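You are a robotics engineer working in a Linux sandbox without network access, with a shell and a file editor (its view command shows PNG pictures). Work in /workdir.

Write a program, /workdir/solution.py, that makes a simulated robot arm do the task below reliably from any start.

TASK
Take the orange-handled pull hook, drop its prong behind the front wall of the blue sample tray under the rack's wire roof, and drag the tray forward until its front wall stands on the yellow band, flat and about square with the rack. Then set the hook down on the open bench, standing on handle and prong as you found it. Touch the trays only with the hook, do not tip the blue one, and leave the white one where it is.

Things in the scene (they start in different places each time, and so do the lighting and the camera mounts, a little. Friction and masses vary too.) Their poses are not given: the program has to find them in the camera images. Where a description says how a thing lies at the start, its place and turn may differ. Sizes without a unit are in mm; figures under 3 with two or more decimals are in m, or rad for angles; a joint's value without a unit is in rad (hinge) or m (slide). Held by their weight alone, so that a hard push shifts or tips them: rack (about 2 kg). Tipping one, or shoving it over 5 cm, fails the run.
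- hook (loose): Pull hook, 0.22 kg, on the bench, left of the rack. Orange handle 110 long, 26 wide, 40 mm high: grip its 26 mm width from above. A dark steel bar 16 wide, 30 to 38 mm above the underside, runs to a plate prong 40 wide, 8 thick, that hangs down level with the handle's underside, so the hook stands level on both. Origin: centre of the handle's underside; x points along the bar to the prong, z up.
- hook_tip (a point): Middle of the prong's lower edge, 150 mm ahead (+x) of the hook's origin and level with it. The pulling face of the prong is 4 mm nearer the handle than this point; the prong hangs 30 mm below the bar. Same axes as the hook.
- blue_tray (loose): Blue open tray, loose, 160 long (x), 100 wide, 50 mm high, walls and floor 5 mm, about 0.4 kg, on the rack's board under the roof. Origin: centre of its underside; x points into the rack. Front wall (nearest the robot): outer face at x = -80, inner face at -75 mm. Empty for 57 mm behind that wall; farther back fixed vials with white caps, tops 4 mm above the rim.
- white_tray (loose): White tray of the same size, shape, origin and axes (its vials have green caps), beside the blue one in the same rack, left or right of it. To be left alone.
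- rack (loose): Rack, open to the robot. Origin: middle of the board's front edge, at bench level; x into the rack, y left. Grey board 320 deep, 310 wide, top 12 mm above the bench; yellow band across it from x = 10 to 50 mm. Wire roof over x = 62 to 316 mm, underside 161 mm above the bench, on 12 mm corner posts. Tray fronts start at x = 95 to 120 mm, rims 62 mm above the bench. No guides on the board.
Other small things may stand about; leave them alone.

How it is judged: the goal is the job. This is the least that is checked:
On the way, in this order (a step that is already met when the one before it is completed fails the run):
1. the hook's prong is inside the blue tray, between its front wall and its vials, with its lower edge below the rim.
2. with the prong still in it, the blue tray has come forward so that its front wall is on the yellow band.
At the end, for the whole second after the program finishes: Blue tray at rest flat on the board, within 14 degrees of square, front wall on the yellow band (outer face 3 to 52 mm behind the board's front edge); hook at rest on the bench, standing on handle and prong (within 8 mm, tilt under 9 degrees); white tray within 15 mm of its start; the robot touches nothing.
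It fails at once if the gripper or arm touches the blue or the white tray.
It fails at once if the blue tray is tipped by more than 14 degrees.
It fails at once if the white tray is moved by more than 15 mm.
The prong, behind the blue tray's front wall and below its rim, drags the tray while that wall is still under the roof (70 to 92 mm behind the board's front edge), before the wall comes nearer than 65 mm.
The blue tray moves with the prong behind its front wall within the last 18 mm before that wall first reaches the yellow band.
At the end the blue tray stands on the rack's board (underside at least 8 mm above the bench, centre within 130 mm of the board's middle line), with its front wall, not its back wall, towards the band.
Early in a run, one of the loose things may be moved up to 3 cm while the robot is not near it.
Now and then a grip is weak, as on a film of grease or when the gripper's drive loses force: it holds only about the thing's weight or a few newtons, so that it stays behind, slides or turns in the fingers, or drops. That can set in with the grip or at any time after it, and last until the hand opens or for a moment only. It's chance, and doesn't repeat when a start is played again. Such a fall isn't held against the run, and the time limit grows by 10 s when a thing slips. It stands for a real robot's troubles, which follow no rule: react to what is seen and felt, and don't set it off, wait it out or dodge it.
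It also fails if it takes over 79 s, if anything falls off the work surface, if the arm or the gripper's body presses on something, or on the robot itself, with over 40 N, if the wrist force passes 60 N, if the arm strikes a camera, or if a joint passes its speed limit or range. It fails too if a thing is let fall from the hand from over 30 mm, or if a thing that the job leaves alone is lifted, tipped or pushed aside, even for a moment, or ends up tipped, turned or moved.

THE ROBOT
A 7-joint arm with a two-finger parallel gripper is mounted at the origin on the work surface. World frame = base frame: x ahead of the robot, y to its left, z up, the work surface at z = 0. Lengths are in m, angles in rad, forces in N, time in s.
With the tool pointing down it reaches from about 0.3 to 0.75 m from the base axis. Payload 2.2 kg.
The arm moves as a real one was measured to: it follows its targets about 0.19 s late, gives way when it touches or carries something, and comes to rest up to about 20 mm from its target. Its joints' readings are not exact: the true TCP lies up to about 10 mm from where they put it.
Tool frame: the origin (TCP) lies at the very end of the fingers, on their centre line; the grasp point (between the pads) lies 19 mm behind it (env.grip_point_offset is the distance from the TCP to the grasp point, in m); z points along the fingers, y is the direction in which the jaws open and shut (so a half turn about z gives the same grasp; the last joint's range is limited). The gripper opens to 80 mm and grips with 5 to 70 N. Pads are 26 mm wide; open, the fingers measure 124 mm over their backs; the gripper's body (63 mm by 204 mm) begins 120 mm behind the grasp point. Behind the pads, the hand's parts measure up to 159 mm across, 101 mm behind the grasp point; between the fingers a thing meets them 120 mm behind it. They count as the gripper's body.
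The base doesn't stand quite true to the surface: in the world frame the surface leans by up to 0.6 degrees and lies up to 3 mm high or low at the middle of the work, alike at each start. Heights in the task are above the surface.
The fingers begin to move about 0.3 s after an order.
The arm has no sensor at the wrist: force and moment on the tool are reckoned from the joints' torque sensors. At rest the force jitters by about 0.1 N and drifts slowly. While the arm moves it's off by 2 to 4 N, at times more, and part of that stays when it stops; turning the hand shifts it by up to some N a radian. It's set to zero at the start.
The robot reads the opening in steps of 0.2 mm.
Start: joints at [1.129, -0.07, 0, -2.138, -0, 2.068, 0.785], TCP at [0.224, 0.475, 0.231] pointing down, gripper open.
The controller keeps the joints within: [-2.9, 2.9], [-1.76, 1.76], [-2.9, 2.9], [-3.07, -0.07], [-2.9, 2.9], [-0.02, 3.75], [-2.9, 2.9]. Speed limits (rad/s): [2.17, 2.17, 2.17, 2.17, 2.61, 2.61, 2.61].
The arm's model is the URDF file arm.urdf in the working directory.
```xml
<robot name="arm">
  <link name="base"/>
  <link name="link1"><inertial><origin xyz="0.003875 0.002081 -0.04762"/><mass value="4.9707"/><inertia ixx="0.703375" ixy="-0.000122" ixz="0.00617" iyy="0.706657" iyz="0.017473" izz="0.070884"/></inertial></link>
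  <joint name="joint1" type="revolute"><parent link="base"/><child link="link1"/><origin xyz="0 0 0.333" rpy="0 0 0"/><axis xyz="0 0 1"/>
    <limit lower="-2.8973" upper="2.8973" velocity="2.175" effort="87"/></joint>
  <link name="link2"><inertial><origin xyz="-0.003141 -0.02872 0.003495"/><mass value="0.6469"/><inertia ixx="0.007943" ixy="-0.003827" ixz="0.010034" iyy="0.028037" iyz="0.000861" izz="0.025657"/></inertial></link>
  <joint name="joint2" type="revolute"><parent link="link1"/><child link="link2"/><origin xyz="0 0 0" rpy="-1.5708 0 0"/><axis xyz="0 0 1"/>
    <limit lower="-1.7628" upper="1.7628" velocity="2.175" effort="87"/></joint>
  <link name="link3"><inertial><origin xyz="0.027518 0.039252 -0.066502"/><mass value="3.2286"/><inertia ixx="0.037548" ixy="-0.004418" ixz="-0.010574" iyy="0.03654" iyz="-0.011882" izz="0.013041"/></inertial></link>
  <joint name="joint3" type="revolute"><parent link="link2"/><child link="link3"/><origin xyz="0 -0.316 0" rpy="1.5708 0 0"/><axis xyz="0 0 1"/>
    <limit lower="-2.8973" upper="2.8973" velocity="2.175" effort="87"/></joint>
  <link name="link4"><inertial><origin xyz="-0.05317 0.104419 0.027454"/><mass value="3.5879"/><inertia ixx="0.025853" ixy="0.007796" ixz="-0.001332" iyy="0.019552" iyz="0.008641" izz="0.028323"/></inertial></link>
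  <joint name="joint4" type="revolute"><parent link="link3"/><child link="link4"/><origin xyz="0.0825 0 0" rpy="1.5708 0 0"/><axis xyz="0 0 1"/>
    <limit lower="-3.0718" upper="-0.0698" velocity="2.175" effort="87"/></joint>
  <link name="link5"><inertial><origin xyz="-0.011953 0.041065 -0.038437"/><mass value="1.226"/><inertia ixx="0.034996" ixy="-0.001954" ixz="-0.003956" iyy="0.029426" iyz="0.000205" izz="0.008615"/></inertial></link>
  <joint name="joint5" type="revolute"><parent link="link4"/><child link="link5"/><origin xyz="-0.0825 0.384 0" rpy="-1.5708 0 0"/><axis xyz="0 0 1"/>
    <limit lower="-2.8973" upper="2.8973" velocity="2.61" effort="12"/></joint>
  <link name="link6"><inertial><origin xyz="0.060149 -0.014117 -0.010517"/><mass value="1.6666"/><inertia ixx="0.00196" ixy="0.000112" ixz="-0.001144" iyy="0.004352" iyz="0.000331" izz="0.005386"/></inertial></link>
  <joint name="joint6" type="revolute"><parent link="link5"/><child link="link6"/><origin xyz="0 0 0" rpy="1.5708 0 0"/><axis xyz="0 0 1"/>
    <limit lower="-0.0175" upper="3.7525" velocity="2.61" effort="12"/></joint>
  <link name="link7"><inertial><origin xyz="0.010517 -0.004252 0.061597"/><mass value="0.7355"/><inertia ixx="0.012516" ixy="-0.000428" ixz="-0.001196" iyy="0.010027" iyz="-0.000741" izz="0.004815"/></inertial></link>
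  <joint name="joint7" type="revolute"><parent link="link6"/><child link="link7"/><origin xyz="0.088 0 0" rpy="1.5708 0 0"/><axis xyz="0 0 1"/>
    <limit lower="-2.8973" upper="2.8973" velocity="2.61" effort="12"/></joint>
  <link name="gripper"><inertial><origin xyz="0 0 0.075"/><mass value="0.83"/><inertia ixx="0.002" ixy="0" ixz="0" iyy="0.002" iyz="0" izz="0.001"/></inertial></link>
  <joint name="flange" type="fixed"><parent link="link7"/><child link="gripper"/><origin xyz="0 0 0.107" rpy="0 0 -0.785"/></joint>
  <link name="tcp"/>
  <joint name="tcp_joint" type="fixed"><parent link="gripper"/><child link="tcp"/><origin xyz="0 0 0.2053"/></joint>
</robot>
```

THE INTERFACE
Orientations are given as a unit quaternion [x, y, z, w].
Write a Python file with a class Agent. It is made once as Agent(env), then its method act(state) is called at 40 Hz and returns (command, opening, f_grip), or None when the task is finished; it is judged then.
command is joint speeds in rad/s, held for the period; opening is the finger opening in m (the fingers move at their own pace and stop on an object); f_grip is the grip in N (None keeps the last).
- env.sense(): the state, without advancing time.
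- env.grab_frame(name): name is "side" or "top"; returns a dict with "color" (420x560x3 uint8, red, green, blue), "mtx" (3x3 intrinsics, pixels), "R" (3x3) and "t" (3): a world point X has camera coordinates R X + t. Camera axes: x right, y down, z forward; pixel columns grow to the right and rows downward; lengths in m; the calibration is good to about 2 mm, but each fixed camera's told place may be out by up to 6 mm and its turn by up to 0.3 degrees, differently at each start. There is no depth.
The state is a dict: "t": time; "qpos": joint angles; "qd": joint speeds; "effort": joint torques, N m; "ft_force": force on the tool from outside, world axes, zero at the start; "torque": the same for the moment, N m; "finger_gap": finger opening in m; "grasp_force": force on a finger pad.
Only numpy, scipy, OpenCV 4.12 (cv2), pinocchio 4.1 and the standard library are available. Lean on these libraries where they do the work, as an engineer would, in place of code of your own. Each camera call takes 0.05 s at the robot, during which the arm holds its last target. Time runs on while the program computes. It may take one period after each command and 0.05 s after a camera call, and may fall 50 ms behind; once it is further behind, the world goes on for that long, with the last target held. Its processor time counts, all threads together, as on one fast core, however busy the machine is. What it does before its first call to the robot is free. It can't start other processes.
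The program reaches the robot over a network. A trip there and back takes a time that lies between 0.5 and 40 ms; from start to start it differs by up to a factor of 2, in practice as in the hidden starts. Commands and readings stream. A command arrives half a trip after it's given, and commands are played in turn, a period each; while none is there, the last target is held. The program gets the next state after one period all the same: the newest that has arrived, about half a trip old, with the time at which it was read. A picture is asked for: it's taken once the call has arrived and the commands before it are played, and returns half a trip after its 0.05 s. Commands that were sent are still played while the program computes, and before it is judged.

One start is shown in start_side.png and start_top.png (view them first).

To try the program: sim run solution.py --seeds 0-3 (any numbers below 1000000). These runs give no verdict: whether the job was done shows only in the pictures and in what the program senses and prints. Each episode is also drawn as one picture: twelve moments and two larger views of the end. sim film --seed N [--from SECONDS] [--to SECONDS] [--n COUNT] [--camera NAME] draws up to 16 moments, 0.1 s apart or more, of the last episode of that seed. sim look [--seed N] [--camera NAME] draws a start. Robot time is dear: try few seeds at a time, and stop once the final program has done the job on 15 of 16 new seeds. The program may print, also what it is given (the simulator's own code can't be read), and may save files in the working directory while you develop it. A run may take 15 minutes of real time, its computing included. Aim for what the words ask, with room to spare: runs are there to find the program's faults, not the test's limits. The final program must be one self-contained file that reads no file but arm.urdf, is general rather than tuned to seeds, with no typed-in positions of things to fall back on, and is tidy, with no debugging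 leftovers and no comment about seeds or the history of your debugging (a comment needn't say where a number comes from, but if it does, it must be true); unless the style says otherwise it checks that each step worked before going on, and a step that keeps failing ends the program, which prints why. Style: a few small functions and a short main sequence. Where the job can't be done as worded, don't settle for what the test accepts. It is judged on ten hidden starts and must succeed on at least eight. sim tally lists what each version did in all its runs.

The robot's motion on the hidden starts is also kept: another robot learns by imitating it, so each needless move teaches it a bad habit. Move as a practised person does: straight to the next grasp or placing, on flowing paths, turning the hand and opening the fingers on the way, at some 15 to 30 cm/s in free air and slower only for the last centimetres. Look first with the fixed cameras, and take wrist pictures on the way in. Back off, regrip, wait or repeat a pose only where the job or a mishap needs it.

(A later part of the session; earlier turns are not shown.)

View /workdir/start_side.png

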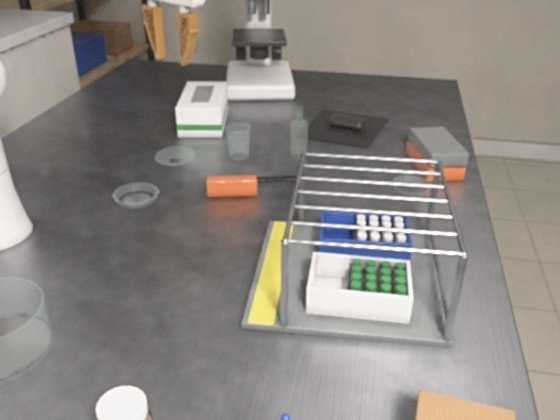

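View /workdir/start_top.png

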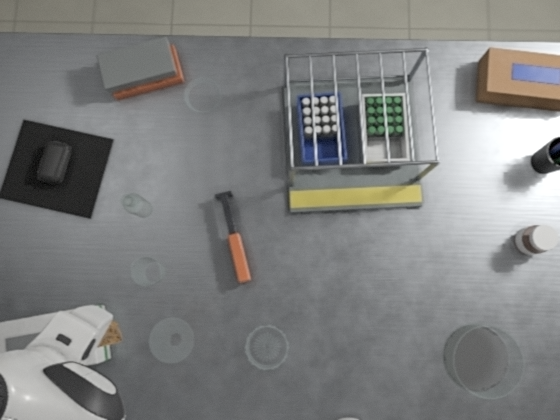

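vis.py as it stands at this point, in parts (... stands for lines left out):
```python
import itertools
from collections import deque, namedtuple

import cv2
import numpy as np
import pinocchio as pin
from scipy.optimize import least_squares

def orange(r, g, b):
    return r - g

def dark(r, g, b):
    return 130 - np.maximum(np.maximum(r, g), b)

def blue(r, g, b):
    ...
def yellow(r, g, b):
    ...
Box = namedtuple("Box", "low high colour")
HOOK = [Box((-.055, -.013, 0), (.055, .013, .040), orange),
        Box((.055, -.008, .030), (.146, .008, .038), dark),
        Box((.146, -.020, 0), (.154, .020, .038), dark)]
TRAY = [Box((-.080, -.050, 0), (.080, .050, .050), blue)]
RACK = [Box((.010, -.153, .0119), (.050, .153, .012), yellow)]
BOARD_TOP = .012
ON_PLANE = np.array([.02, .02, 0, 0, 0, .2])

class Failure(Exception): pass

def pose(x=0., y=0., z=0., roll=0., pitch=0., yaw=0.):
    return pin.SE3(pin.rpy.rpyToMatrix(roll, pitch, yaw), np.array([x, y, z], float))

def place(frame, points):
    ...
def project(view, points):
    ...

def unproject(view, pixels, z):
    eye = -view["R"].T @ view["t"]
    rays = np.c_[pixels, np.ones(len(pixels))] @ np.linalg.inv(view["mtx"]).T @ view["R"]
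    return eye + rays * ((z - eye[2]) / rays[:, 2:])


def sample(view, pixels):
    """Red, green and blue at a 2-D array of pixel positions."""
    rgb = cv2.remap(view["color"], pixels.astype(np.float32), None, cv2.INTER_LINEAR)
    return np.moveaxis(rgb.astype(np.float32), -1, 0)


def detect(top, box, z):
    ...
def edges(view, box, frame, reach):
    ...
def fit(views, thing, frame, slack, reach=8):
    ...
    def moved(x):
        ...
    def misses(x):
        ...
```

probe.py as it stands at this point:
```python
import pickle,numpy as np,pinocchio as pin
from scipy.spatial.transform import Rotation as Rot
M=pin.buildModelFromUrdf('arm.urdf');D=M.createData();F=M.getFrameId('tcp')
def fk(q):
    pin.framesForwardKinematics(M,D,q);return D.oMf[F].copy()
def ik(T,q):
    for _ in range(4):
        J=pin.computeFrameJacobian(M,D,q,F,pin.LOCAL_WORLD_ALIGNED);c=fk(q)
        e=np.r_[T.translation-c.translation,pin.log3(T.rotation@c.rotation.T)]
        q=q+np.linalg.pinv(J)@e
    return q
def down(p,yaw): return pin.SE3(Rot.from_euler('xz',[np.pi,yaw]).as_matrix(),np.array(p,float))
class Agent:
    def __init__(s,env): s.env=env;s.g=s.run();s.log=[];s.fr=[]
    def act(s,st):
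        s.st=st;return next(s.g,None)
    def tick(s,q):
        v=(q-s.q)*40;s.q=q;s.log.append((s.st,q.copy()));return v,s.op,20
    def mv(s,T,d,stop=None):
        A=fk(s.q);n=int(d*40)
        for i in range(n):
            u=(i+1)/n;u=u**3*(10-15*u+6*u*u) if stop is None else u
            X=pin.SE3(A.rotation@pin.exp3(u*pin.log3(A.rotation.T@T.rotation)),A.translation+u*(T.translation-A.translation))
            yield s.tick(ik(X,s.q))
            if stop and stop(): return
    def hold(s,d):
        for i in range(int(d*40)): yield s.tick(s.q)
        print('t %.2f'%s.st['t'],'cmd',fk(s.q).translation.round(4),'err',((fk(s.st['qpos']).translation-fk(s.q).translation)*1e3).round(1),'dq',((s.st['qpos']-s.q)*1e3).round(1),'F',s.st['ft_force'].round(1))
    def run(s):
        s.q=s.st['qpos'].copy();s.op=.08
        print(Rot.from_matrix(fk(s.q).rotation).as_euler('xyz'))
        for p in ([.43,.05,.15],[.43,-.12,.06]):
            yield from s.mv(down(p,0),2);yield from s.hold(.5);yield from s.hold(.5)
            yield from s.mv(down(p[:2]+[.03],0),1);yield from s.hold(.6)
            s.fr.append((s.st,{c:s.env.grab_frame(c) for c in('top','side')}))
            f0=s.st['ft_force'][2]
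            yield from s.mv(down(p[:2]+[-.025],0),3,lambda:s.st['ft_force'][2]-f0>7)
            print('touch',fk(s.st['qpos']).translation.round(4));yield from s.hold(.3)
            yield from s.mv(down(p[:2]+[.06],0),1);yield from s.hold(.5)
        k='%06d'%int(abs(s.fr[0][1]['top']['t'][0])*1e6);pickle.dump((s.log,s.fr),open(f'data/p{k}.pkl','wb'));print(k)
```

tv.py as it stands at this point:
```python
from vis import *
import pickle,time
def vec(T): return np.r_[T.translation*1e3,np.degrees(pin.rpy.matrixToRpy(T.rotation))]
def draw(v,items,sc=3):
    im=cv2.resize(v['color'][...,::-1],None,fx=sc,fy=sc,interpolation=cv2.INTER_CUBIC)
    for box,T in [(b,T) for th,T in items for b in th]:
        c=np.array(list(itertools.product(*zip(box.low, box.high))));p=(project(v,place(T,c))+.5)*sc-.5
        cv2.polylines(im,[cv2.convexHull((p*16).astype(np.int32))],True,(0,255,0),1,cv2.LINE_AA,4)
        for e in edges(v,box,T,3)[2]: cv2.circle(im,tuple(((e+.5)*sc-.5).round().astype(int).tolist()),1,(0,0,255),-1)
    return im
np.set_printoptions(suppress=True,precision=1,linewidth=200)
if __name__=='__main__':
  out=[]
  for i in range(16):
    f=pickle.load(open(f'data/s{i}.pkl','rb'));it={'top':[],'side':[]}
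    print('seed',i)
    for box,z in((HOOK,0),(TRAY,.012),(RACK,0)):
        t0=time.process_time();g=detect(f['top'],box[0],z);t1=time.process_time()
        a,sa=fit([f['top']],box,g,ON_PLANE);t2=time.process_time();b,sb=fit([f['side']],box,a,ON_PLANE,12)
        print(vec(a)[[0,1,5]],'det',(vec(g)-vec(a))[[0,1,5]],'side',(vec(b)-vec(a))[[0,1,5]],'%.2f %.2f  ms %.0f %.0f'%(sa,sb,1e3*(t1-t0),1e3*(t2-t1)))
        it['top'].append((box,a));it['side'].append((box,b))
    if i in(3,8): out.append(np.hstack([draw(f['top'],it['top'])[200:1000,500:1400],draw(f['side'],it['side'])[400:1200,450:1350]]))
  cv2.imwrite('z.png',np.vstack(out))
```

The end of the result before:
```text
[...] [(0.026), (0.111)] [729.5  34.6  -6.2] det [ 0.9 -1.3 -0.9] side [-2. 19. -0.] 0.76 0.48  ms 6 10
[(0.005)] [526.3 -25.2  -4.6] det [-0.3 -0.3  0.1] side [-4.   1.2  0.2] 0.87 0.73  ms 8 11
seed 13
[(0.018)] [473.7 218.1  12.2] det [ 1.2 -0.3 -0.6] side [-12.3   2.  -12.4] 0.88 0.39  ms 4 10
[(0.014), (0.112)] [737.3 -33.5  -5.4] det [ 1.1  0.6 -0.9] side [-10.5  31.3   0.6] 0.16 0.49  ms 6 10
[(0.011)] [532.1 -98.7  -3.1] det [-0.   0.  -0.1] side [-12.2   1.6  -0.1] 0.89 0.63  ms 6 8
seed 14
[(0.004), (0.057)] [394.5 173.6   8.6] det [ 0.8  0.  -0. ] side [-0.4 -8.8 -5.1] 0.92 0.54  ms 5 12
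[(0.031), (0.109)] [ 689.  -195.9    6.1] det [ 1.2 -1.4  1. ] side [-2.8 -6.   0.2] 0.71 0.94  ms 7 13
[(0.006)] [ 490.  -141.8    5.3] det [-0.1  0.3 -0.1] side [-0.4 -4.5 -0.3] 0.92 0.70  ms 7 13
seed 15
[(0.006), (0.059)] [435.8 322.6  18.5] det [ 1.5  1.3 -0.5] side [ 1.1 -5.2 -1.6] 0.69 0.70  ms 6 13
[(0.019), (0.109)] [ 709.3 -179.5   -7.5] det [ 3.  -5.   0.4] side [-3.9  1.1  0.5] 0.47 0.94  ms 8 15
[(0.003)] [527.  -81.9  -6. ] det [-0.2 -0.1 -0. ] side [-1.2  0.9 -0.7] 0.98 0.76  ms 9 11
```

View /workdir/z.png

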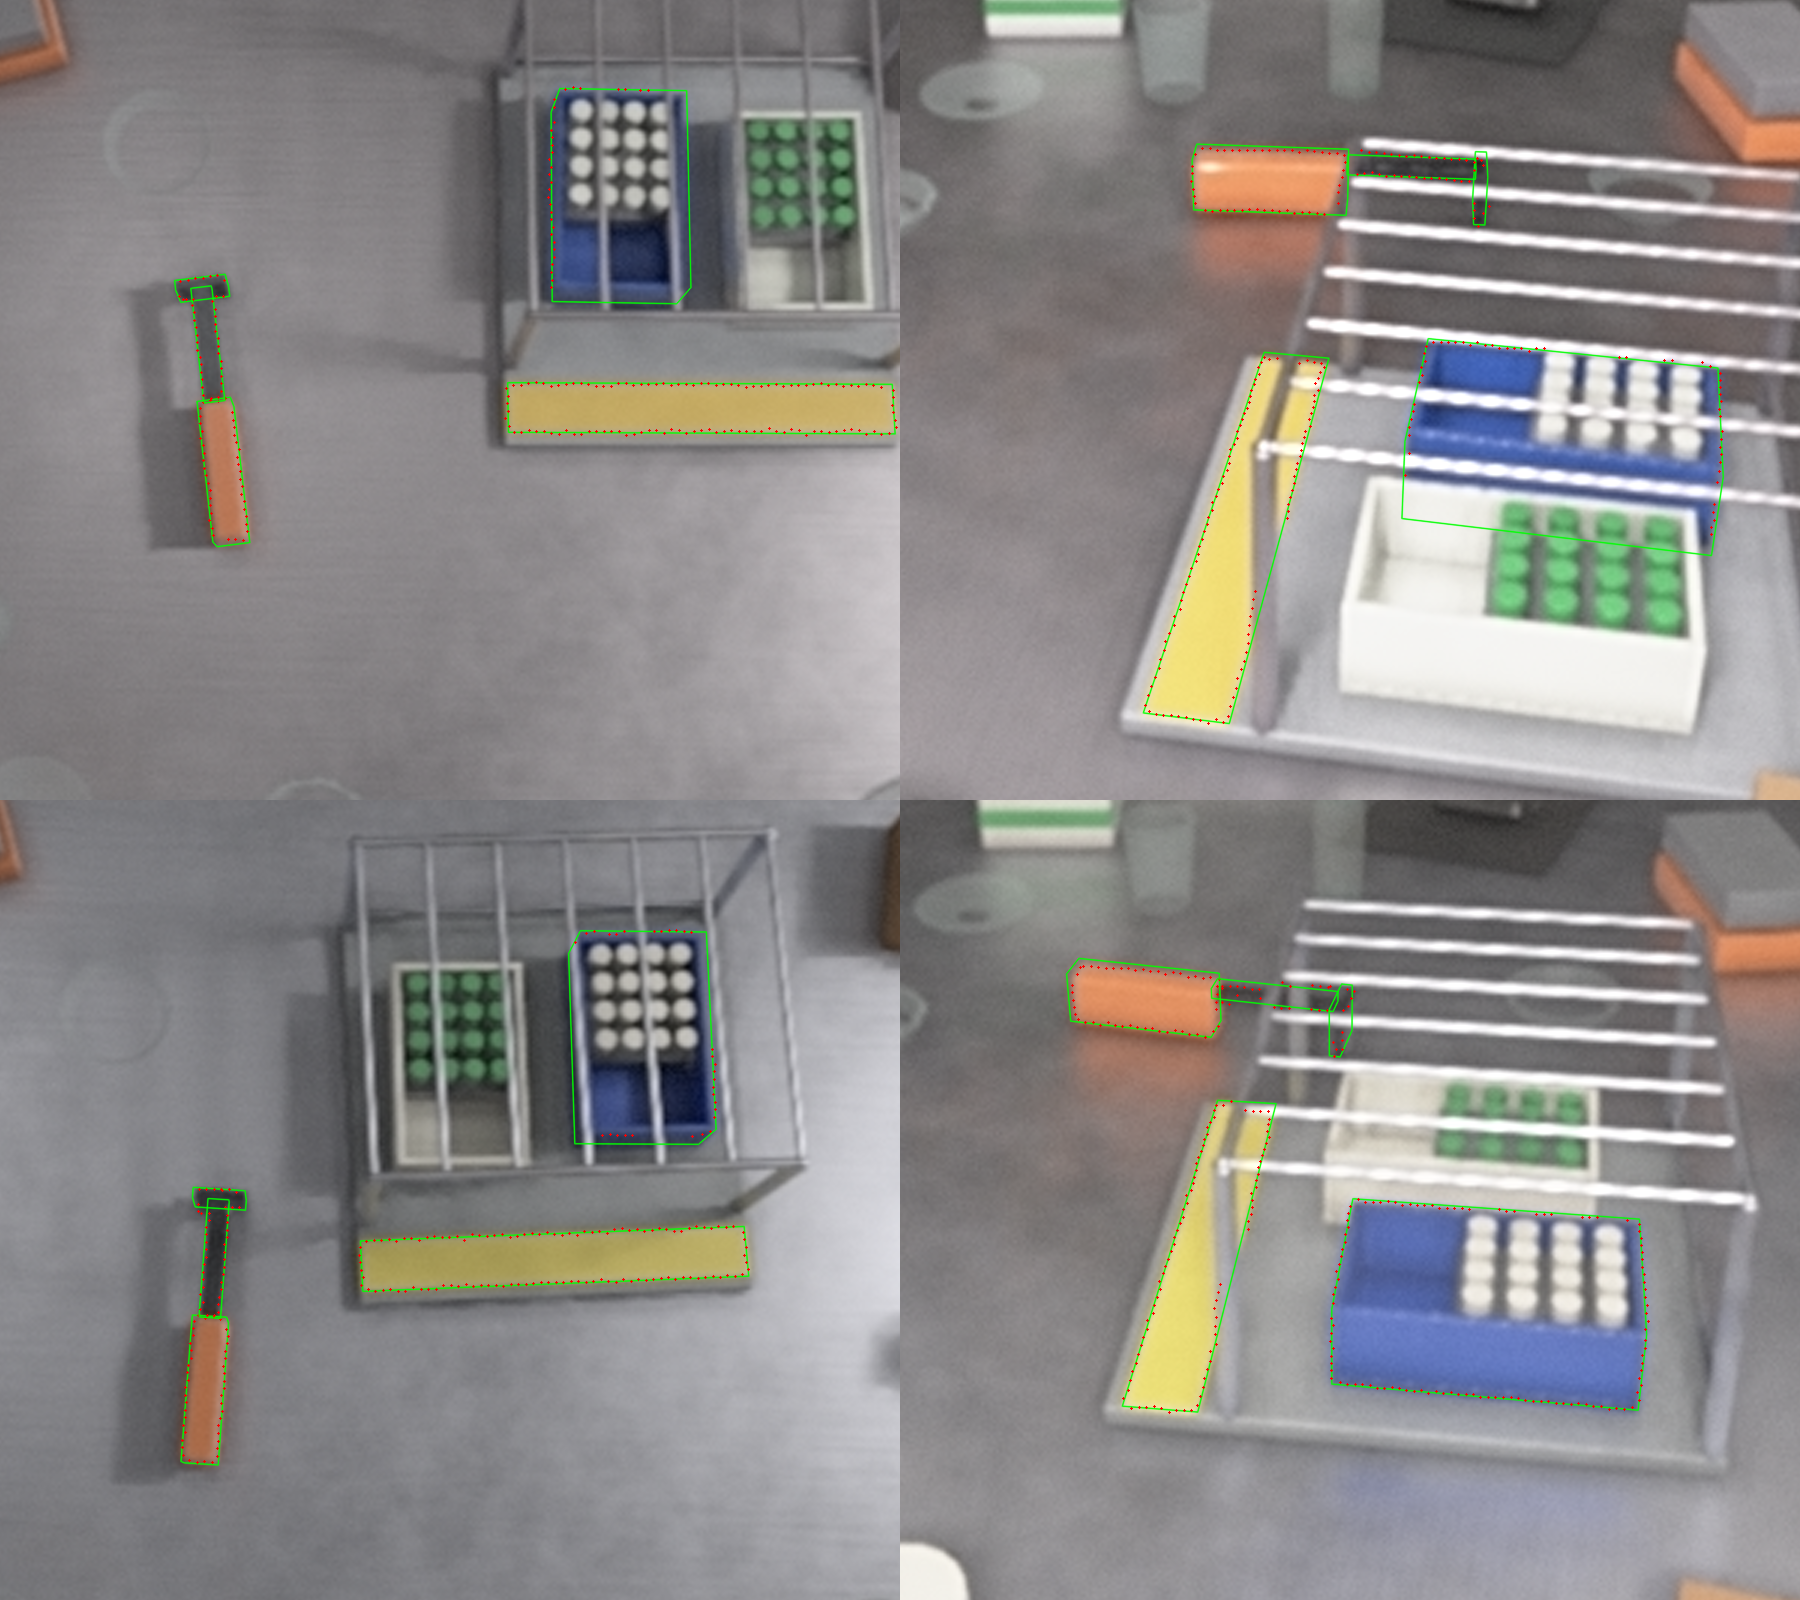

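```bash
cd /workdir; python3 - <<'E'
s=open('vis.py').read()
s=s[:s.index('def sample(')]
s=s.replace("from scipy.optimize import least_squares","from scipy.spatial.transform import Rotation")
s=s.replace("return 130 - np.maximum(np.maximum(r, g), b)","return 150 - np.maximum(np.maximum(r, g), b)")
s=s.replace("ON_PLANE = np.array([.02, .02, 0, 0, 0, .2])","ON_PLANE = np.array([.012, .012, 0, 0, 0, .06])\nTRIALS = np.random.default_rng(0).standard_normal((10, 300, 6))")
s+='''def score(view, colour):
    """How strongly each pixel has the colour."""
    if colour not in view:
        view[colour] = np.maximum(colour(*cv2.split(view["color"].astype(np.float32))), 0)
    return view[colour]


def detect(top, box, z):
    """Rough pose of the patch that best matches the box in colour and size."""
    mask = cv2.morphologyEx((score(top, box.colour) > {orange:40,blue:22,yellow:30}[box.colour]).astype(np.uint8), cv2.MORPH_CLOSE, np.ones((7, 7)))
    size, centre = np.subtract(box.high, box.low), np.add(box.high, box.low) / 2
    found = []
    for contour in cv2.findContours(mask, cv2.RETR_EXTERNAL, cv2.CHAIN_APPROX_SIMPLE)[0]:
        if cv2.contourArea(contour) < 100: continue
        outline = unproject(top, contour[:, 0], z + centre[2])[:, :2].astype(np.float32)
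        (x, y), sides, angle = cv2.minAreaRect(outline)
        yaw = np.radians(angle) + (np.pi / 2 if (sides[0] > sides[1]) != (size[0] > size[1]) else 0)
        yaw = (yaw + np.pi / 2) % np.pi - np.pi / 2
        misfit = np.abs(np.sort(sides) - np.sort(size[:2])).sum()
        found.append((misfit, pose(x, y, z, yaw=yaw) * pose(*-centre[:2])))
    found.sort(key=lambda f:f[0])
    return found[0][1]


def outline(view, box, frame):
    """Points along the box's silhouette, in its own frame, and their outward image normals."""
    corners = np.array(list(itertools.product(*zip(box.low, box.high))))
    pixels = project(view, place(frame, corners))
    a = cv2.convexHull(pixels.astype(np.float32), returnPoints=False)[:, 0]
    b = np.roll(a, -1)
    along = pixels[b] - pixels[a]
    length = np.linalg.norm(along, axis=1)
    edge, share = np.divmod(np.interp(np.arange(1, length.sum(), 3), np.r_[0, length.cumsum()], range(len(a) + 1)), 1)
    edge = edge.astype(int)
    points = corners[a[edge]] + share[:, None] * (corners[b] - corners[a])[edge]
    return points, along[edge, ::-1] * (1, -1) / length[edge, None]


def contrast(view, box, frame, steps, width):
    """Colour step across each outline point (columns) for each displacement of the frame (rows)."""
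    points, normals = outline(view, box, frame * pose(*steps.mean(0)))
    moves = np.concatenate([Rotation.from_euler("xyz", steps[:, 3:]).as_matrix(), steps[:, :3, None]], axis=2)
    lens = view["mtx"] @ np.c_[view["R"], view["t"]] @ frame.homogeneous
    rays = (lens[:, :3] @ moves + np.outer(lens[:, 3], (0, 0, 0, 1))).astype(np.float32) @ np.c_[points, np.ones(len(points))].T.astype(np.float32)
    u, v = rays[:, 0] / rays[:, 2], rays[:, 1] / rays[:, 2]
    du, dv = (width * normals.T).astype(np.float32)
    image = score(view, box.colour)
    return cv2.remap(image, u - du, v - dv, cv2.INTER_LINEAR) - cv2.remap(image, u + du, v + dv, cv2.INTER_LINEAR)


def fit(views, thing, frame, slack):
    step, spread = np.zeros(6), slack
    for trials, width in zip(TRIALS, (4, 3, 2, 2, 1.5, 1.5, 1.5)):
        steps = step + trials * spread
        seen = np.hstack([contrast(view, box, frame, steps, width) for view in views for box in thing])
        merit = np.tanh(seen / 40).sum(1) - .5 * ((steps / (slack + 1e-9)) ** 2).sum(1)
        best = steps[np.argsort(-merit)[:10]]
        step, spread = best.mean(0), np.maximum(best.std(0), .45 * spread)
    return frame * pose(*step), (seen[merit.argmax()] > 8).mean()
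'''
open('vis.py','w').write(s)
s=open('tv.py').read()
s=s[:s.index("if __name__")].replace("        for e in edges","        #")
s+='''if __name__=='__main__':
  out=[];rng=np.random.default_rng(1)
  for i in range(16):
    f=pickle.load(open(f'data/s{i}.pkl','rb'));top,side=f['top'],f['side'];it=[]
    r,s1=fit([top],RACK,detect(top,RACK[0],0),ON_PLANE);r2,s2=fit([side],RACK,r,ON_PLANE)
    d=r2.translation-r.translation;side['t']=side['t']+side['R']@d
    print('seed',i,vec(r)[[0,1,5]],d*1e3,'%.2f %.2f'%(s1,s2));it.append((RACK,r))
    for th,z in((HOOK,0),(TRAY,.012)):
        g=detect(top,th[0],z);t0=time.process_time();a,sa=fit([top,side],th,g,ON_PLANE);t1=time.process_time()
        b,sb=fit([side],th,a,ON_PLANE);c,sc=fit([top],th,a,ON_PLANE);e=[]
        for k in range(8):
            an=k*.785;e.append(vec(a.inverse()*fit([top,side],th,a*pose(.03*np.cos(an),.03*np.sin(an),yaw=rng.normal()*.05),ON_PLANE*1.5)[0])[[0,1,5]])
        print('   ',vec(r.inverse()*a*pose(-.08))[[0,1,5]],'side',(vec(b)-vec(a))[[0,1,5]],'top',(vec(c)-vec(a))[[0,1,5]],'shift',np.abs(e).max(0),'%.2f %.2f %.2f ms %.0f'%(sa,sb,sc,1e3*(t1-t0)));it.append((th,a))
    if i in(3,11): out.append(np.hstack([draw(top,it)[200:1000,500:1400],draw(side,it)[400:1200,450:1350]]))
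  cv2.imwrite('z.png',np.vstack(out))
'''
open('tv.py','w').write(s)
E
OMP_NUM_THREADS=1 python3 tv.py
```

View /workdir/z.png

```text
seed 0 [518.2 -85.4  -6.9] [-5.7  2.6  0. ] 1.00 0.92
    [-279.3  359.5   46.5] side [-1.4  0.9 -0.7] top [ 0.6 -0.   0.2] shift [0.1 0.2 0.1] 0.93 0.92 0.92 ms 83
    [110.6  70.7   3.3] side [ -2.1 -14.5  -2.7] top [ 2.6  0.1 -0.5] shift [0.1 0.2 0.2] 0.51 0.47 0.78 ms 35
seed 1 [465.3  16.7   6.2] [  8. -10.   0.] 1.00 0.94
    [-150.5  283.6   10.9] side [ 0.5 -1.3 -3.3] top [-0.  -0.   0.6] shift [0.1 0.2 0.2] 0.85 0.84 0.90 ms 63
    [109.8  66.   -0.2] side [-0.5  1.5 -0.2] top [ 0.8 -0.   0. ] shift [0.2 0.1 0.2] 0.78 0.60 1.00 ms 38
seed 2 [553.  -33.6  -5.6] [0.9 7.2 0. ] 1.00 0.91
    [-263.   171.4   29.9] side [ 0.1 -0.9 -2.1] top [0.4 0.3 0.3] shift [0.  0.1 0.1] 0.86 0.79 0.93 ms 55
    [103.   76.4  -2.1] side [ 1.5 22.2 -0.3] top [ 1.7 -0.7  0.5] shift [ 0.7 46.6  0.5] 0.48 0.60 0.77 ms 24
seed 3 [ 530.7 -118.4    1.3] [1.3 4.8 0. ] 1.00 0.90
    [-101.4  365.4    7.4] side [ 2.4 -8.4 -3.1] top [-0.1  1.6  0. ] shift [0.1 0.3 0.1] 0.84 0.87 0.94 ms 71
    [113.5  61.1   0. ] side [-0.8 -5.6 -0.8] top [ 3.4  3.6 -0.8] shift [0.3 0.2 0.5] 0.61 0.53 0.96 ms 31
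seed 4 [509.5  58.4  -5.8] [-0.4 -4.5  0. ] 1.00 0.90
    [-151.   155.    35.9] side [-0.3  4.5  1. ] top [-0.  -0.8  0.3] shift [0.1 0.3 0.1] 0.85 0.83 0.94 ms 51
    [117.2  73.7  -1.7] side [ 1.3 31.  -0.4] top [ 1.2 -0.5 -0.1] shift [0.1 0.1 0.1] 0.73 0.63 0.95 ms 29
seed 5 [491.  -49.3  -3.1] [-2.5  6.6  0. ] 1.00 0.88
    [-207.2  331.2   21.7] side [-1.7  1.7 -0.3] top [ 1.4 -0.3  0.2] shift [0.1 0.2 0.1] 0.87 0.83 0.92 ms 52
    [ 97.8 -70.6  -2.7] side [0.  0.5 0.5] top [ 2.2 -1.1 -1.3] shift [0.1 0.  0.1] 0.91 1.00 0.83 ms 26
seed 6 [512.3 -92.4  -1.6] [ 3.4 10.   0. ] 1.00 0.87
    [-190.7  375.6    7.7] side [ 1.  -2.3 -1.3] top [-1.6  0.1  0.5] shift [0.1 0.3 0.2] 0.86 0.88 0.89 ms 55
    [120.2 -70.   -1.2] side [-0.4  0.3 -0.1] top [ 2.5 -0.1  0.2] shift [0.1 0.  0.1] 0.85 1.00 0.65 ms 27
seed 7 [546.4 -57.5  -3.7] [-3.9  5.3  0. ] 1.00 0.83
    [-144.8  298.2   37.2] side [1.8 5.7 4.4] top [-1.2 -0.6 -0.3] shift [0.4 0.1 0.3] 0.84 0.68 0.92 ms 59
    [116.7  67.2   1.7] side [-0.9 -1.6 -0.4] top [2.  0.2 0.7] shift [0.2 0.2 0.4] 0.74 0.59 0.97 ms 26
seed 8 [505.6 -39.4   4. ] [-0.7  0.9  0. ] 1.00 0.85
    [-141.4  285.9   -6.2] side [-0.7 -1.   0.3] top [-0.3  0.3 -0. ] shift [0.3 0.2 0.1] 0.89 0.88 0.94 ms 49
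    [118.6 -72.7  -1.6] side [-0.8  0.3  0.7] top [ 2.6 -0.9 -0.6] shift [0.2 0.1 0.3] 0.83 0.96 0.68 ms 38
seed 9 [569.2 -18.8   3.9] [-12.   -0.5   0. ] 1.00 0.84
    [-114.   315.3   -5.4] side [-0.4 -1.7 -6.9] top [ 1.4 -0.9  1.3] shift [0.1 0.7 0.4] 0.81 0.70 0.93 ms 49
    [115.4 -71.    2.7] side [-0.4  0.2  0.1] top [ 1.1 -0.4 -0.2] shift [0.1 0.1 0.2] 0.91 1.00 0.79 ms 21
seed 10 [508.6  -0.3  -4.8] [-5.7  9.7  0. ] 1.00 0.89
    [-178.1  340.3   10.2] side [-2.   7.6  2.8] top [ 0.7  0.1 -1. ] shift [0.3 0.6 0.7] 0.82 0.79 0.91 ms 54
    [107.8  72.6   3. ] side [-0.3 15.1 -2.7] top [ 1.4  0.  -0.2] shift [0.2 0.2 0.5] 0.67 0.64 0.96 ms 30
seed 11 [537.2  41.3  -6.2] [4.5 4.7 0. ] 1.00 0.91
    [-182.7  232.2   32.4] side [-1.6  4.  -2.4] top [-0.8 -1.9  0.9] shift [0.2 0.3 0.1] 0.88 0.80 0.93 ms 55
    [ 99.4 -64.5  -1.7] side [ 0.1  1.1 -0.7] top [-0.4 -0.8  0.6] shift [0.1 0.  0.2] 0.94 1.00 0.88 ms 30
seed 12 [526.1 -25.9  -4.4] [-3.6  2.5  0. ] 1.00 0.91
    [-204.   209.1   20.2] side [-0.8  0.5 -1.9] top [1.4 0.3 0.3] shift [0.1 0.2 0.1] 0.91 0.90 0.92 ms 57
    [118.6  77.4  -1.8] side [ 0.9 17.6 -0.7] top [0.1 0.4 0.1] shift [0.1 0.2 0.5] 0.65 0.64 1.00 ms 27
seed 13 [532.1 -98.1  -3.3] [-11.6   1.3   0. ] 1.00 0.91
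    [-152.7  291.    15.6] side [0.7 4.  5.1] top [-0.5 -0.3 -0.1] shift [0.1 0.1 0.1] 0.82 0.68 0.92 ms 65
    [120.1  82.5  -3.5] side [-0.3  0.1 -0.3] top [ 0.6 -0.1  0.2] shift [0.1 0.2 0.1] 0.72 0.69 0.76 ms 20
seed 14 [ 489.9 -140.4    5.2] [-0.4 -6.7  0. ] 1.00 0.88
    [-145.8  315.8    3.1] side [ 0.9 -2.  -4.1] top [0.7 1.3 0.3] shift [0.1 0.4 0.2] 0.84 0.85 0.94 ms 43
    [111.3 -74.6   1.2] side [-0.5  0.5 -0.1] top [ 2.5 -0.9 -0.3] shift [0.1 0.1 0.2] 1.00 1.00 1.00 ms 21
seed 15 [526.9 -82.3  -6.1] [-1.1  1.   0. ] 1.00 0.93
    [-205.4  361.6   23.6] side [ 0.9 -3.5 -1.6] top [-0.9  0.4  0.7] shift [0.1 0.2 0.1] 0.92 0.95 0.92 ms 44
    [109.7 -76.3  -1. ] side [-0.8  0.6 -0.2] top [ 4.  -2.3 -0. ] shift [0.1 0.1 0. ] 0.96 1.00 0.97 ms 29
```

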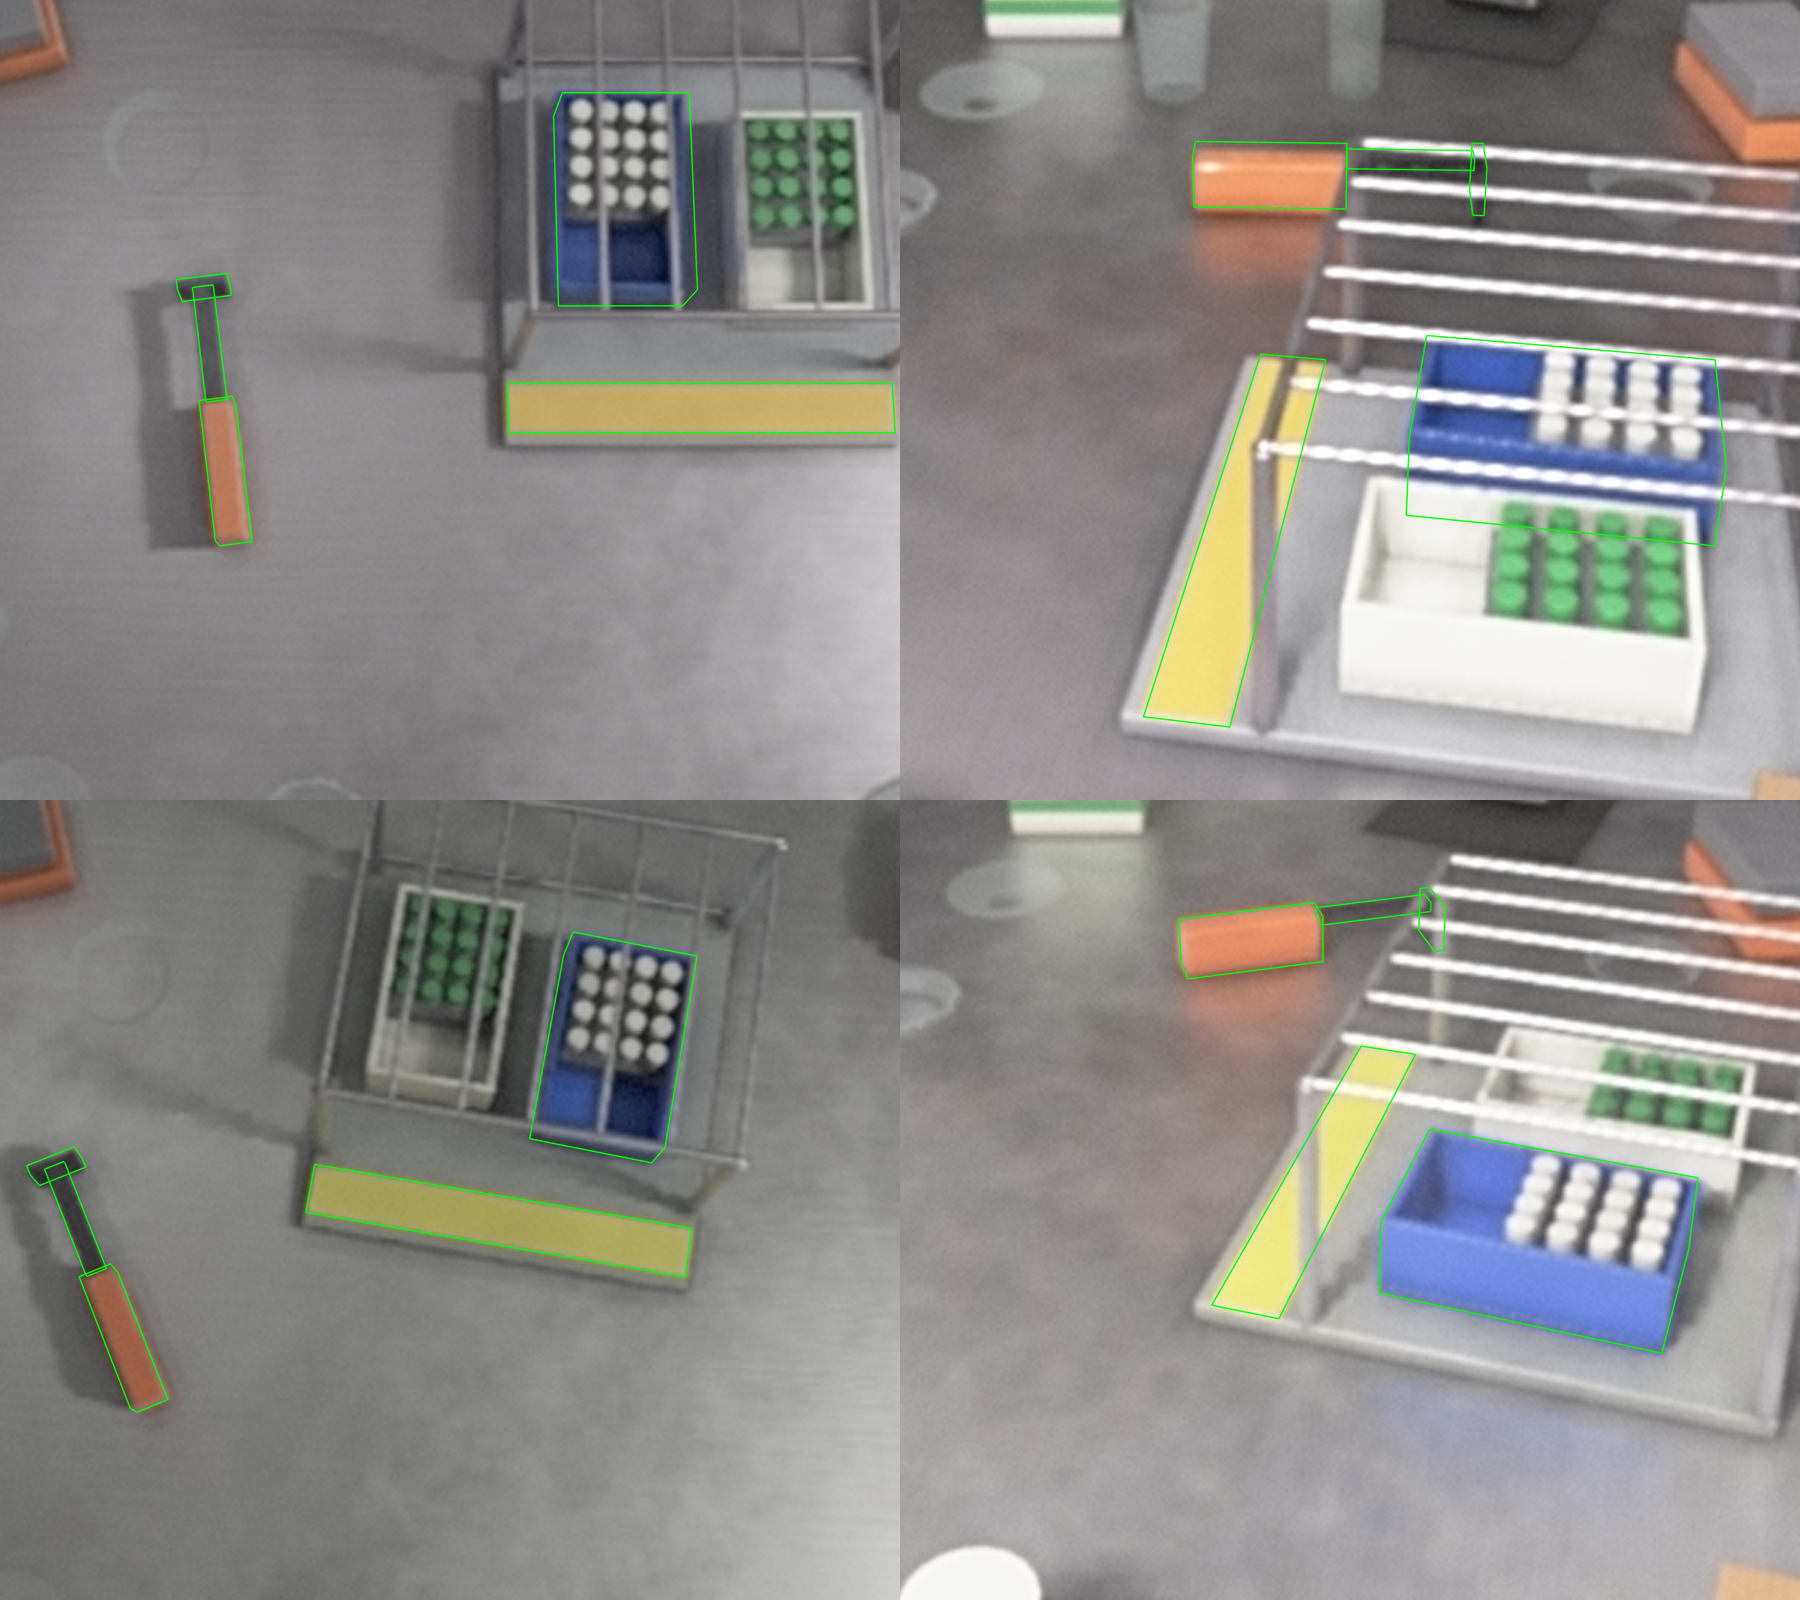

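```bash
cd /workdir; cat > body1.py <<'E'

DT = .025
MODEL = pin.buildModelFromUrdf("arm.urdf")
DATA, TCP = MODEL.createData(), MODEL.getFrameId("tcp")
DEAD_BAND = np.array([.009, .014, .009, .008, .023, .018, .025])
TIP = pose(.150)
GRASP = pose(.020, 0, .012, roll=np.pi)
OPEN, GRIP = .080, 50
FAST, SLOW = .25, .06
OVER, INSIDE = .083, .042

def forward(q):
    pin.framesForwardKinematics(MODEL, DATA, q)
    return DATA.oMf[TCP].copy()


def inverse(target, q):
    """Joints near q that reach the target, with the third joint left as it is."""
    for _ in range(2):
        jacobian = pin.computeFrameJacobian(MODEL, DATA, q, TCP) * (1, 1, 0, 1, 1, 1, 1)
        q = q + np.linalg.pinv(jacobian, 1e-3) @ pin.log6(forward(q).actInv(target)).vector
    return np.clip(q, MODEL.lowerPositionLimit + .05, MODEL.upperPositionLimit - .05)


class Arm:
    def __init__(self, q):
        self.path, self.goal, self.opening = deque(), forward(q), OPEN
        self.raw = deque([q] * 14, 14)
        self.sent = deque([q] * 4, 4)
        self.weights = np.hanning(16)[1:-1]
        self.target = self.expected = q
        self.lead = self.trim = np.zeros(7)

    def go(self, goal, speed):
        shift = goal.translation - self.goal.translation
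        turn = pin.log3(self.goal.rotation.T @ goal.rotation)
        ticks = int(max(np.linalg.norm(shift) / speed, np.linalg.norm(turn) / 1.) / DT) + 1
        for share in np.arange(1, ticks + 1) / ticks:
            self.path.append(pin.SE3(self.goal.rotation @ pin.exp3(share * turn), self.goal.translation + share * shift))
        self.goal = goal

    def stop(self):
        self.path.clear()
        self.goal = forward(self.raw[-1])

    def settled(self):
        return not self.path and np.abs(self.raw[-1] - self.expected).max() < .004

    def command(self, q):
        self.raw.append(inverse(self.path.popleft(), self.raw[-1]) if self.path else self.raw[-1])
        wanted = np.average(self.raw, 0, self.weights)
        self.lead = np.clip(self.lead + 4 * (wanted - self.sent[-1]), -DEAD_BAND, DEAD_BAND)
        self.expected = self.expected + (self.sent[0] - self.expected) * DT / .16
        self.sent.append(wanted)
        self.trim = np.clip(self.trim + 2 * DT * (self.expected - q), -.03, .03)
        speed = np.clip((wanted + self.lead + self.trim - self.target) / DT, -1.8, 1.8)
        self.target = self.target + speed * DT
        return speed


class Agent:
    def __init__(self, env):
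        self.env, self.arm, self.job = env, None, self.main()
        self.shift = {"top": np.zeros(3), "side": np.zeros(3)}

    def act(self, state):
        self.state = state
        self.arm = self.arm or Arm(state["qpos"])
        try:
            next(self.job)
        except StopIteration:
            return None
        return self.arm.command(state["qpos"]), self.arm.opening, GRIP

    def look(self, *names):
        views = [dict(self.env.grab_frame(name)) for name in names]
        for name, view in zip(names, views):
            view["t"] = view["t"] + view["R"] @ self.shift[name]
        return views

    def hand(self):
        return forward(self.env.sense()["qpos"])

    def until(self, done):
        while not done():
            yield

    def pause(self, s):
        for _ in range(int(s / DT)): yield

    def carry(self, x, y, z, speed):
        self.arm.go(self.rack * pose(x, y, z) * TIP.inverse() * self.grip.inverse(), speed)

    def inhand(self, views):
        h = self.hand()
        hook, s = fit(views, HOOK, h * self.grip, np.array([.006, 0, .004, 0, .06, 0]))
        print('  t %.1f inhand' % self.state['t'], vec((h * self.grip).inverse() * hook), '%.2f' % s, 'tip', vec(self.rack.inverse() * hook * TIP))
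        return hook

    def front(self):
        return self.rack.inverse() * self.tray * pose(-.08)

    def main(self):
        arm = self.arm
        top, side = views = self.look("top", "side")
        rack, _ = fit([top], RACK, detect(top, RACK[0], 0), ON_PLANE)
        d = fit([side], RACK, rack, ON_PLANE)[0].translation - rack.translation
        self.shift = {"top": -d / 2, "side": d / 2}
        for n, v in zip(("top", "side"), views): v["t"] = v["t"] + v["R"] @ self.shift[n]
        self.rack = pose(*d / 2) * rack
        hook, _ = fit(views, HOOK, detect(top, HOOK[0], 0), ON_PLANE)
        self.tray, _ = fit(views, TRAY, detect(top, TRAY[0], BOARD_TOP), ON_PLANE)
        print('hook', vec(hook), 'rack', vec(self.rack), 'front', vec(self.front()), 'd', d * 1e3)
        arm.go(pose(z=.09) * hook * GRASP, FAST)
        yield from self.until(lambda: not arm.path)
        h2, s = fit(self.look("side"), HOOK, hook, ON_PLANE)
        print('  t %.1f hover' % self.state['t'], vec(hook.inverse() * h2), s)
        if np.linalg.norm(h2.translation - hook.translation) > .012: hook = h2
        arm.go(pose(z=.035) * hook * GRASP, .18)
        arm.go(hook * GRASP, .08)
        yield from self.until(arm.settled)
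        arm.opening = 0
        views = self.look("top", "side")
        self.rack, s1 = fit(views, RACK, self.rack, ON_PLANE)
        self.tray, s2 = fit(views, TRAY, self.tray, ON_PLANE)
        print('  t %.1f rack' % self.state['t'], vec(self.rack), 'front', vec(self.front()), s1, s2)
        yield from self.until(lambda: self.state["grasp_force"] > 20 or self.state['finger_gap'] < .029)
        yield from self.pause(.15)
        side = self.look("side")
        h = self.hand()
        g = h * GRASP.inverse()
        home, s = fit(side, HOOK, pose(*g.translation[:2], yaw=pin.rpy.matrixToRpy(g.rotation)[2]), ON_PLANE * (1, 1, 1, 1, 1, 0))
        self.grip = h.inverse() * home
        print('  t %.1f grip' % self.state['t'], vec(GRASP * self.grip), s, 'moved', vec(hook.inverse() * home))
        arm.go(pose(z=.04) * arm.goal, .15)
        self.carry(0, .2, .06, FAST)
        y = self.front().translation[1]
        self.carry(.03, y, OVER, FAST)
        yield from self.until(arm.settled)
        views = self.look("top", "side")
        self.inhand(views[1:]); self.inhand(views)
        self.rack, s1 = fit(views, RACK, self.rack, ON_PLANE)
        self.tray, s2 = fit(views, TRAY, self.tray, ON_PLANE)
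        print('  t %.1f rack' % self.state['t'], vec(self.rack), 'front', vec(self.front()), s1, s2)
        x, y = self.front().translation[:2]
        self.carry(x + .031, y, OVER, .15)
        self.carry(x + .031, y, INSIDE, .08)
        yield from self.until(arm.settled)
        views = self.look("top", "side")
        self.inhand(views[1:])
        self.carry(.039, y, INSIDE, SLOW)
        yield from self.until(arm.settled)
        views = self.look("top", "side")
        self.inhand(views[1:])
        self.tray, s2 = fit(views, TRAY, self.rack * pose(.11, y, BOARD_TOP), ON_PLANE)
        print('  t %.1f' % self.state['t'], 'front', vec(self.front()), s2)
        self.carry(.049, y, INSIDE + .004, SLOW)
        self.carry(.049, y, OVER, .12)
        self.carry(0, .2, OVER, FAST)
        arm.go(pose(z=.03) * home * self.grip.inverse(), FAST)
        arm.go(pose(z=-.001) * home * self.grip.inverse(), .05)
        yield from self.until(arm.settled)
        arm.opening = OPEN
        yield from self.until(lambda: self.state['finger_gap'] > .05)
        arm.go(pose(z=.08) * arm.goal, .18)
        yield from self.until(arm.settled)
        views = self.look("top", "side")
        h2, s = fit(views[1:], HOOK, home, ON_PLANE)
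        self.tray, s2 = fit(views, TRAY, self.tray, ON_PLANE)
        print('  t %.1f end' % self.state['t'], vec(home.inverse() * h2), s, 'front', vec(self.front()), s2)
E
cat > devtail.py <<'E'

import pickle
np.set_printoptions(suppress=True,precision=1,linewidth=200)
def vec(T): return np.r_[T.translation*1e3,np.degrees(pin.rpy.matrixToRpy(T.rotation))]
_A=Agent
class Agent(_A):
    def __init__(s,env):
        super().__init__(env); s.log=[]; s.fr=[]
    def look(s,*n):
        v=super().look(*n); s.fr.append((s.env.sense(),n,[dict(x) for x in v])); return v
    def act(s,st):
        r=super().act(st)
        s.log.append((st,s.arm.expected,s.arm.target,s.arm.opening))
        if r is None:
            k='%06d'%int(abs(s.fr[0][2][0]['t'][0])*1e6);pickle.dump((s.log,s.fr),open(f'data/r{k}.pkl','wb'));print('KEY',k)
        return r
E
cat > go.sh <<'E'
sim run $1 --seeds $2 > out.txt; cat out.txt | grep -v KEY
awk '/^seed/{s=$2; sub(":","",s)} /KEY/{print "mv data/r"$2".pkl data/run"s".pkl"}' out.txt | sh
E
cat vis.py body1.py devtail.py > dev.py; sh go.sh dev.py 0-3
```

```text
seed 0: ran (17.63 s, 0.29 s of it while the program computed)
  peaks (forces smoothed over 0.04 s; joint_speed as a share of its limit): {'wrist_N': 3.96, 'joint_speed': 0.3}
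  printed:
    hook [343.  357.3   0.    0.   -0.   39.7] rack [515.4 -83.8   0.    0.    0.   -6.9] front [110.5  70.4  12.    0.   -0.    3.2] d [-5.6  2.4  0. ]
      t 1.1 hover [-0.8  1.5  0.   0.   0.  -0.7] 0.9195402298850575
      t 2.5 rack [515.4 -83.9   0.    0.    0.   -6.8] front [110.6  70.3  12.    0.   -0.    3. ] 0.9593908629441624 0.5139664804469274
      t 3.8 grip [ 0.2  4.1 -0.2  0.   0.   0. ] 0.9080459770114943 moved [ 0.6  3.9  0.   0.   0.  -0.2]
      t 6.4 inhand [-1.9  0.   0.3  0.   1.5  0. ] 0.85 tip [27.9 74.6 85.7 -0.   1.   0.9]
      t 6.4 inhand [-1.7  0.   0.2  0.   1.3  0. ] 0.64 tip [28.1 74.6 86.  -0.   0.8  0.9]
      t 6.4 rack [515.5 -83.4   0.    0.    0.   -6.7] front [110.9  69.6  12.    0.   -0.    2.9] 0.8730964467005076 0.5139664804469274
      t 8.5 inhand [-2.8  0.   0.4  0.   2.1  0. ] 0.82 tip [140.   68.7  29.8  -0.    2.6  -0.3]
      t 10.9 inhand [-2.6  0.   0.2  0.   1.8  0. ] 0.81 tip [32.9 66.1 37.3 -0.   1.9 -0.8]
      t 10.9 front [27.3 68.5 12.   0.   0.  -2.3] 0.7921348314606742
      t 16.1 end [ 4.3  0.1  0.   0.   0.  -2.3] 0.9310344827586207 front [26.8 68.5 12.   0.   0.  -2.3] 0.8314606741573034
seed 1: ran (17.16 s, 0.31 s of it while the program computed)
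  peaks (forces smoothed over 0.04 s; joint_speed as a share of its limit): {'wrist_N': 3.34, 'joint_speed': 0.44}
  printed:
    hook [365.5 300.9   0.    0.   -0.   17.1] rack [469.3  11.7   0.    0.   -0.    6.2] front [109.6  66.5  12.    0.    0.   -0.2] d [ 7.9 -9.7  0. ]
      t 1.3 hover [-0.1 -1.8  0.   0.   0.  -3.5] 0.8404255319148937
      t 2.8 rack [469.4  11.7   0.    0.   -0.    6. ] front [109.4  66.4  12.    0.   -0.    0.1] 0.9719101123595506 0.7831325301204819
      t 4.0 grip [ 0.5 -1.2  1.2 -0.   0.1 -0. ] 0.6595744680851063 moved [ 2.1 -0.9  0.   0.   0.  -0.2]
      t 6.3 inhand [-0.1 -0.   2.5  0.   1.4  0. ] 0.88 tip [31.  67.4 87.2 -0.2  0.9  1.1]
      t 6.3 inhand [ 1.3 -0.   2.4  0.   1.4  0. ] 0.67 tip [32.4 67.4 87.  -0.2  0.9  1.1]
      t 6.3 rack [469.3  11.7   0.    0.   -0.    6. ] front [109.9  66.9  12.    0.    0.   -0.1] 0.949438202247191 0.7469879518072289
      t 8.4 inhand [-3.4  0.   0.2  0.   5.6  0. ] 0.59 tip [137.7  66.1  19.4  -0.1   6.2  -0.3]
      t 10.8 inhand [-1.2 -0.   2.6  0.   1.4 -0. ] 0.82 tip [32.5 64.9 39.3 -0.1  1.6 -0.7]
      t 10.8 front [26.9 65.3 12.   0.   0.  -2. ] 0.6766467065868264
      t 15.6 end [ 5.4  3.4  0.   0.   0.  -1.1] 0.8085106382978723 front [26.8 65.1 12.   0.   0.  -1.7] 0.8203592814371258
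seed 2: ran (16.9 s, 0.29 s of it while the program computed)
  peaks (forces smoothed over 0.04 s; joint_speed as a share of its limit): {'wrist_N': 3.83, 'joint_speed': 0.32}
  printed:
    hook [381.6 199.5   0.    0.   -0.   24.1] rack [553.3 -29.9   0.    0.    0.   -5.6] front [103.1  76.2  12.    0.    0.   -2.2] d [0.8 7.1 0. ]
      t 1.6 hover [16.   2.7  0.   0.   0.  -1. ] 0.83
      t 3.0 rack [553.3 -29.8   0.    0.    0.   -5.7] front [102.9  76.1  12.    0.    0.   -2.1] 0.9516129032258065 0.48255813953488375
      t 4.3 grip [-1.6  1.5  1.2 -0.  -0.1  0. ] 0.78 moved [ 1.6  2.8  0.   0.   0.  -0.3]
      t 6.4 inhand [-2.3  0.   0.8  0.   0.7  0. ] 0.75 tip [28.8 79.6 86.  -0.   0.4  1.3]
      t 6.4 inhand [-1.7 -0.   0.7  0.   0.5  0. ] 0.55 tip [29.4 79.6 86.2 -0.   0.3  1.3]
      t 6.4 rack [553.3 -29.9   0.    0.    0.   -5.7] front [102.7  76.3  12.    0.    0.   -2.1] 0.7580645161290323 0.47093023255813954
      t 8.4 inhand [-1.7 -0.   2.4  0.   1.4  0. ] 0.81 tip [133.7  75.7  33.1  -0.2   1.9  -0.1]
      t 10.7 inhand [0.2 0.  1.2 0.  0.7 0. ] 0.75 tip [35.4 75.8 41.  -0.   0.9  0. ]
      t 10.7 front [25.9 66.5 12.   0.   0.  -0.3] 0.6140350877192983
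      t 15.4 end [ 0.1  0.7  0.   0.   0.  -1. ] 0.84 front [25.7 66.4 12.   0.   0.  -0.1] 0.6374269005847953
seed 3: ran (18.36 s, 0.31 s of it while the program computed)
  peaks (forces smoothed over 0.04 s; joint_speed as a share of its limit): {'wrist_N': 3.66, 'joint_speed': 0.4}
  printed:
    hook [500.4 259.2   0.    0.   -0.    8.7] rack [ 531.3 -115.5    0.     0.    -0.     1.3] front [113.4  60.5  12.    0.    0.   -0. ] d [1.2 5.2 0. ]
      t 1.8 hover [ 1.2 -8.5  0.   0.   0.  -3.3] 0.8613861386138614
      t 3.2 rack [ 531.2 -114.9    0.     0.    -0.     1. ] front [113.3  62.1  12.    0.   -0.    0. ] 0.9292929292929293 0.6358695652173914
      t 4.5 grip [ 20.1 -14.8   1.5  -0.   -0.    0. ] 0.801980198019802 moved [ 21.6 -14.2   0.    0.    0.   -0.3]
      t 7.0 inhand [ 4.6  0.   5.2 -0.   1.7  0. ] 0.78 tip [33.5 63.3 80.7 -0.   2.   0.7]
      t 7.0 inhand [ 2.9  0.   5.  -0.   1.9  0. ] 0.54 tip [31.8 63.3 80.  -0.   2.2  0.7]
      t 7.0 rack [ 531.2 -115.1    0.     0.    -0.     0.9] front [113.2  63.3  12.    0.    0.   -0.2] 0.8844221105527639 0.6467391304347826
      t 9.2 inhand [ 2.1 -0.   7.  -0.   2.6  0. ] 0.84 tip [147.8  61.7  33.8  -0.    3.1  -0.9]
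      t 11.7 inhand [ 1.6  0.   6.6 -0.   2.4  0. ] 0.72 tip [36.  66.  41.3  0.   2.6  0.8]
      t 11.7 front [28.5 80.8 12.   0.   0.  -1.3] 0.6353591160220995
      t 16.8 end [ 5.5  5.4  0.   0.   0.  -4.3] 0.900990099009901 front [28.1 80.5 12.   0.   0.  -1.5] 0.6464088397790055
seed 0 drawn, picture: /workdir/pics/film_35_0.png
seed 1 drawn, picture: /workdir/pics/film_35_1.png
seed 2 drawn, picture: /workdir/pics/film_35_2.png
seed 3 drawn, picture: /workdir/pics/film_35_3.png
4 run
```

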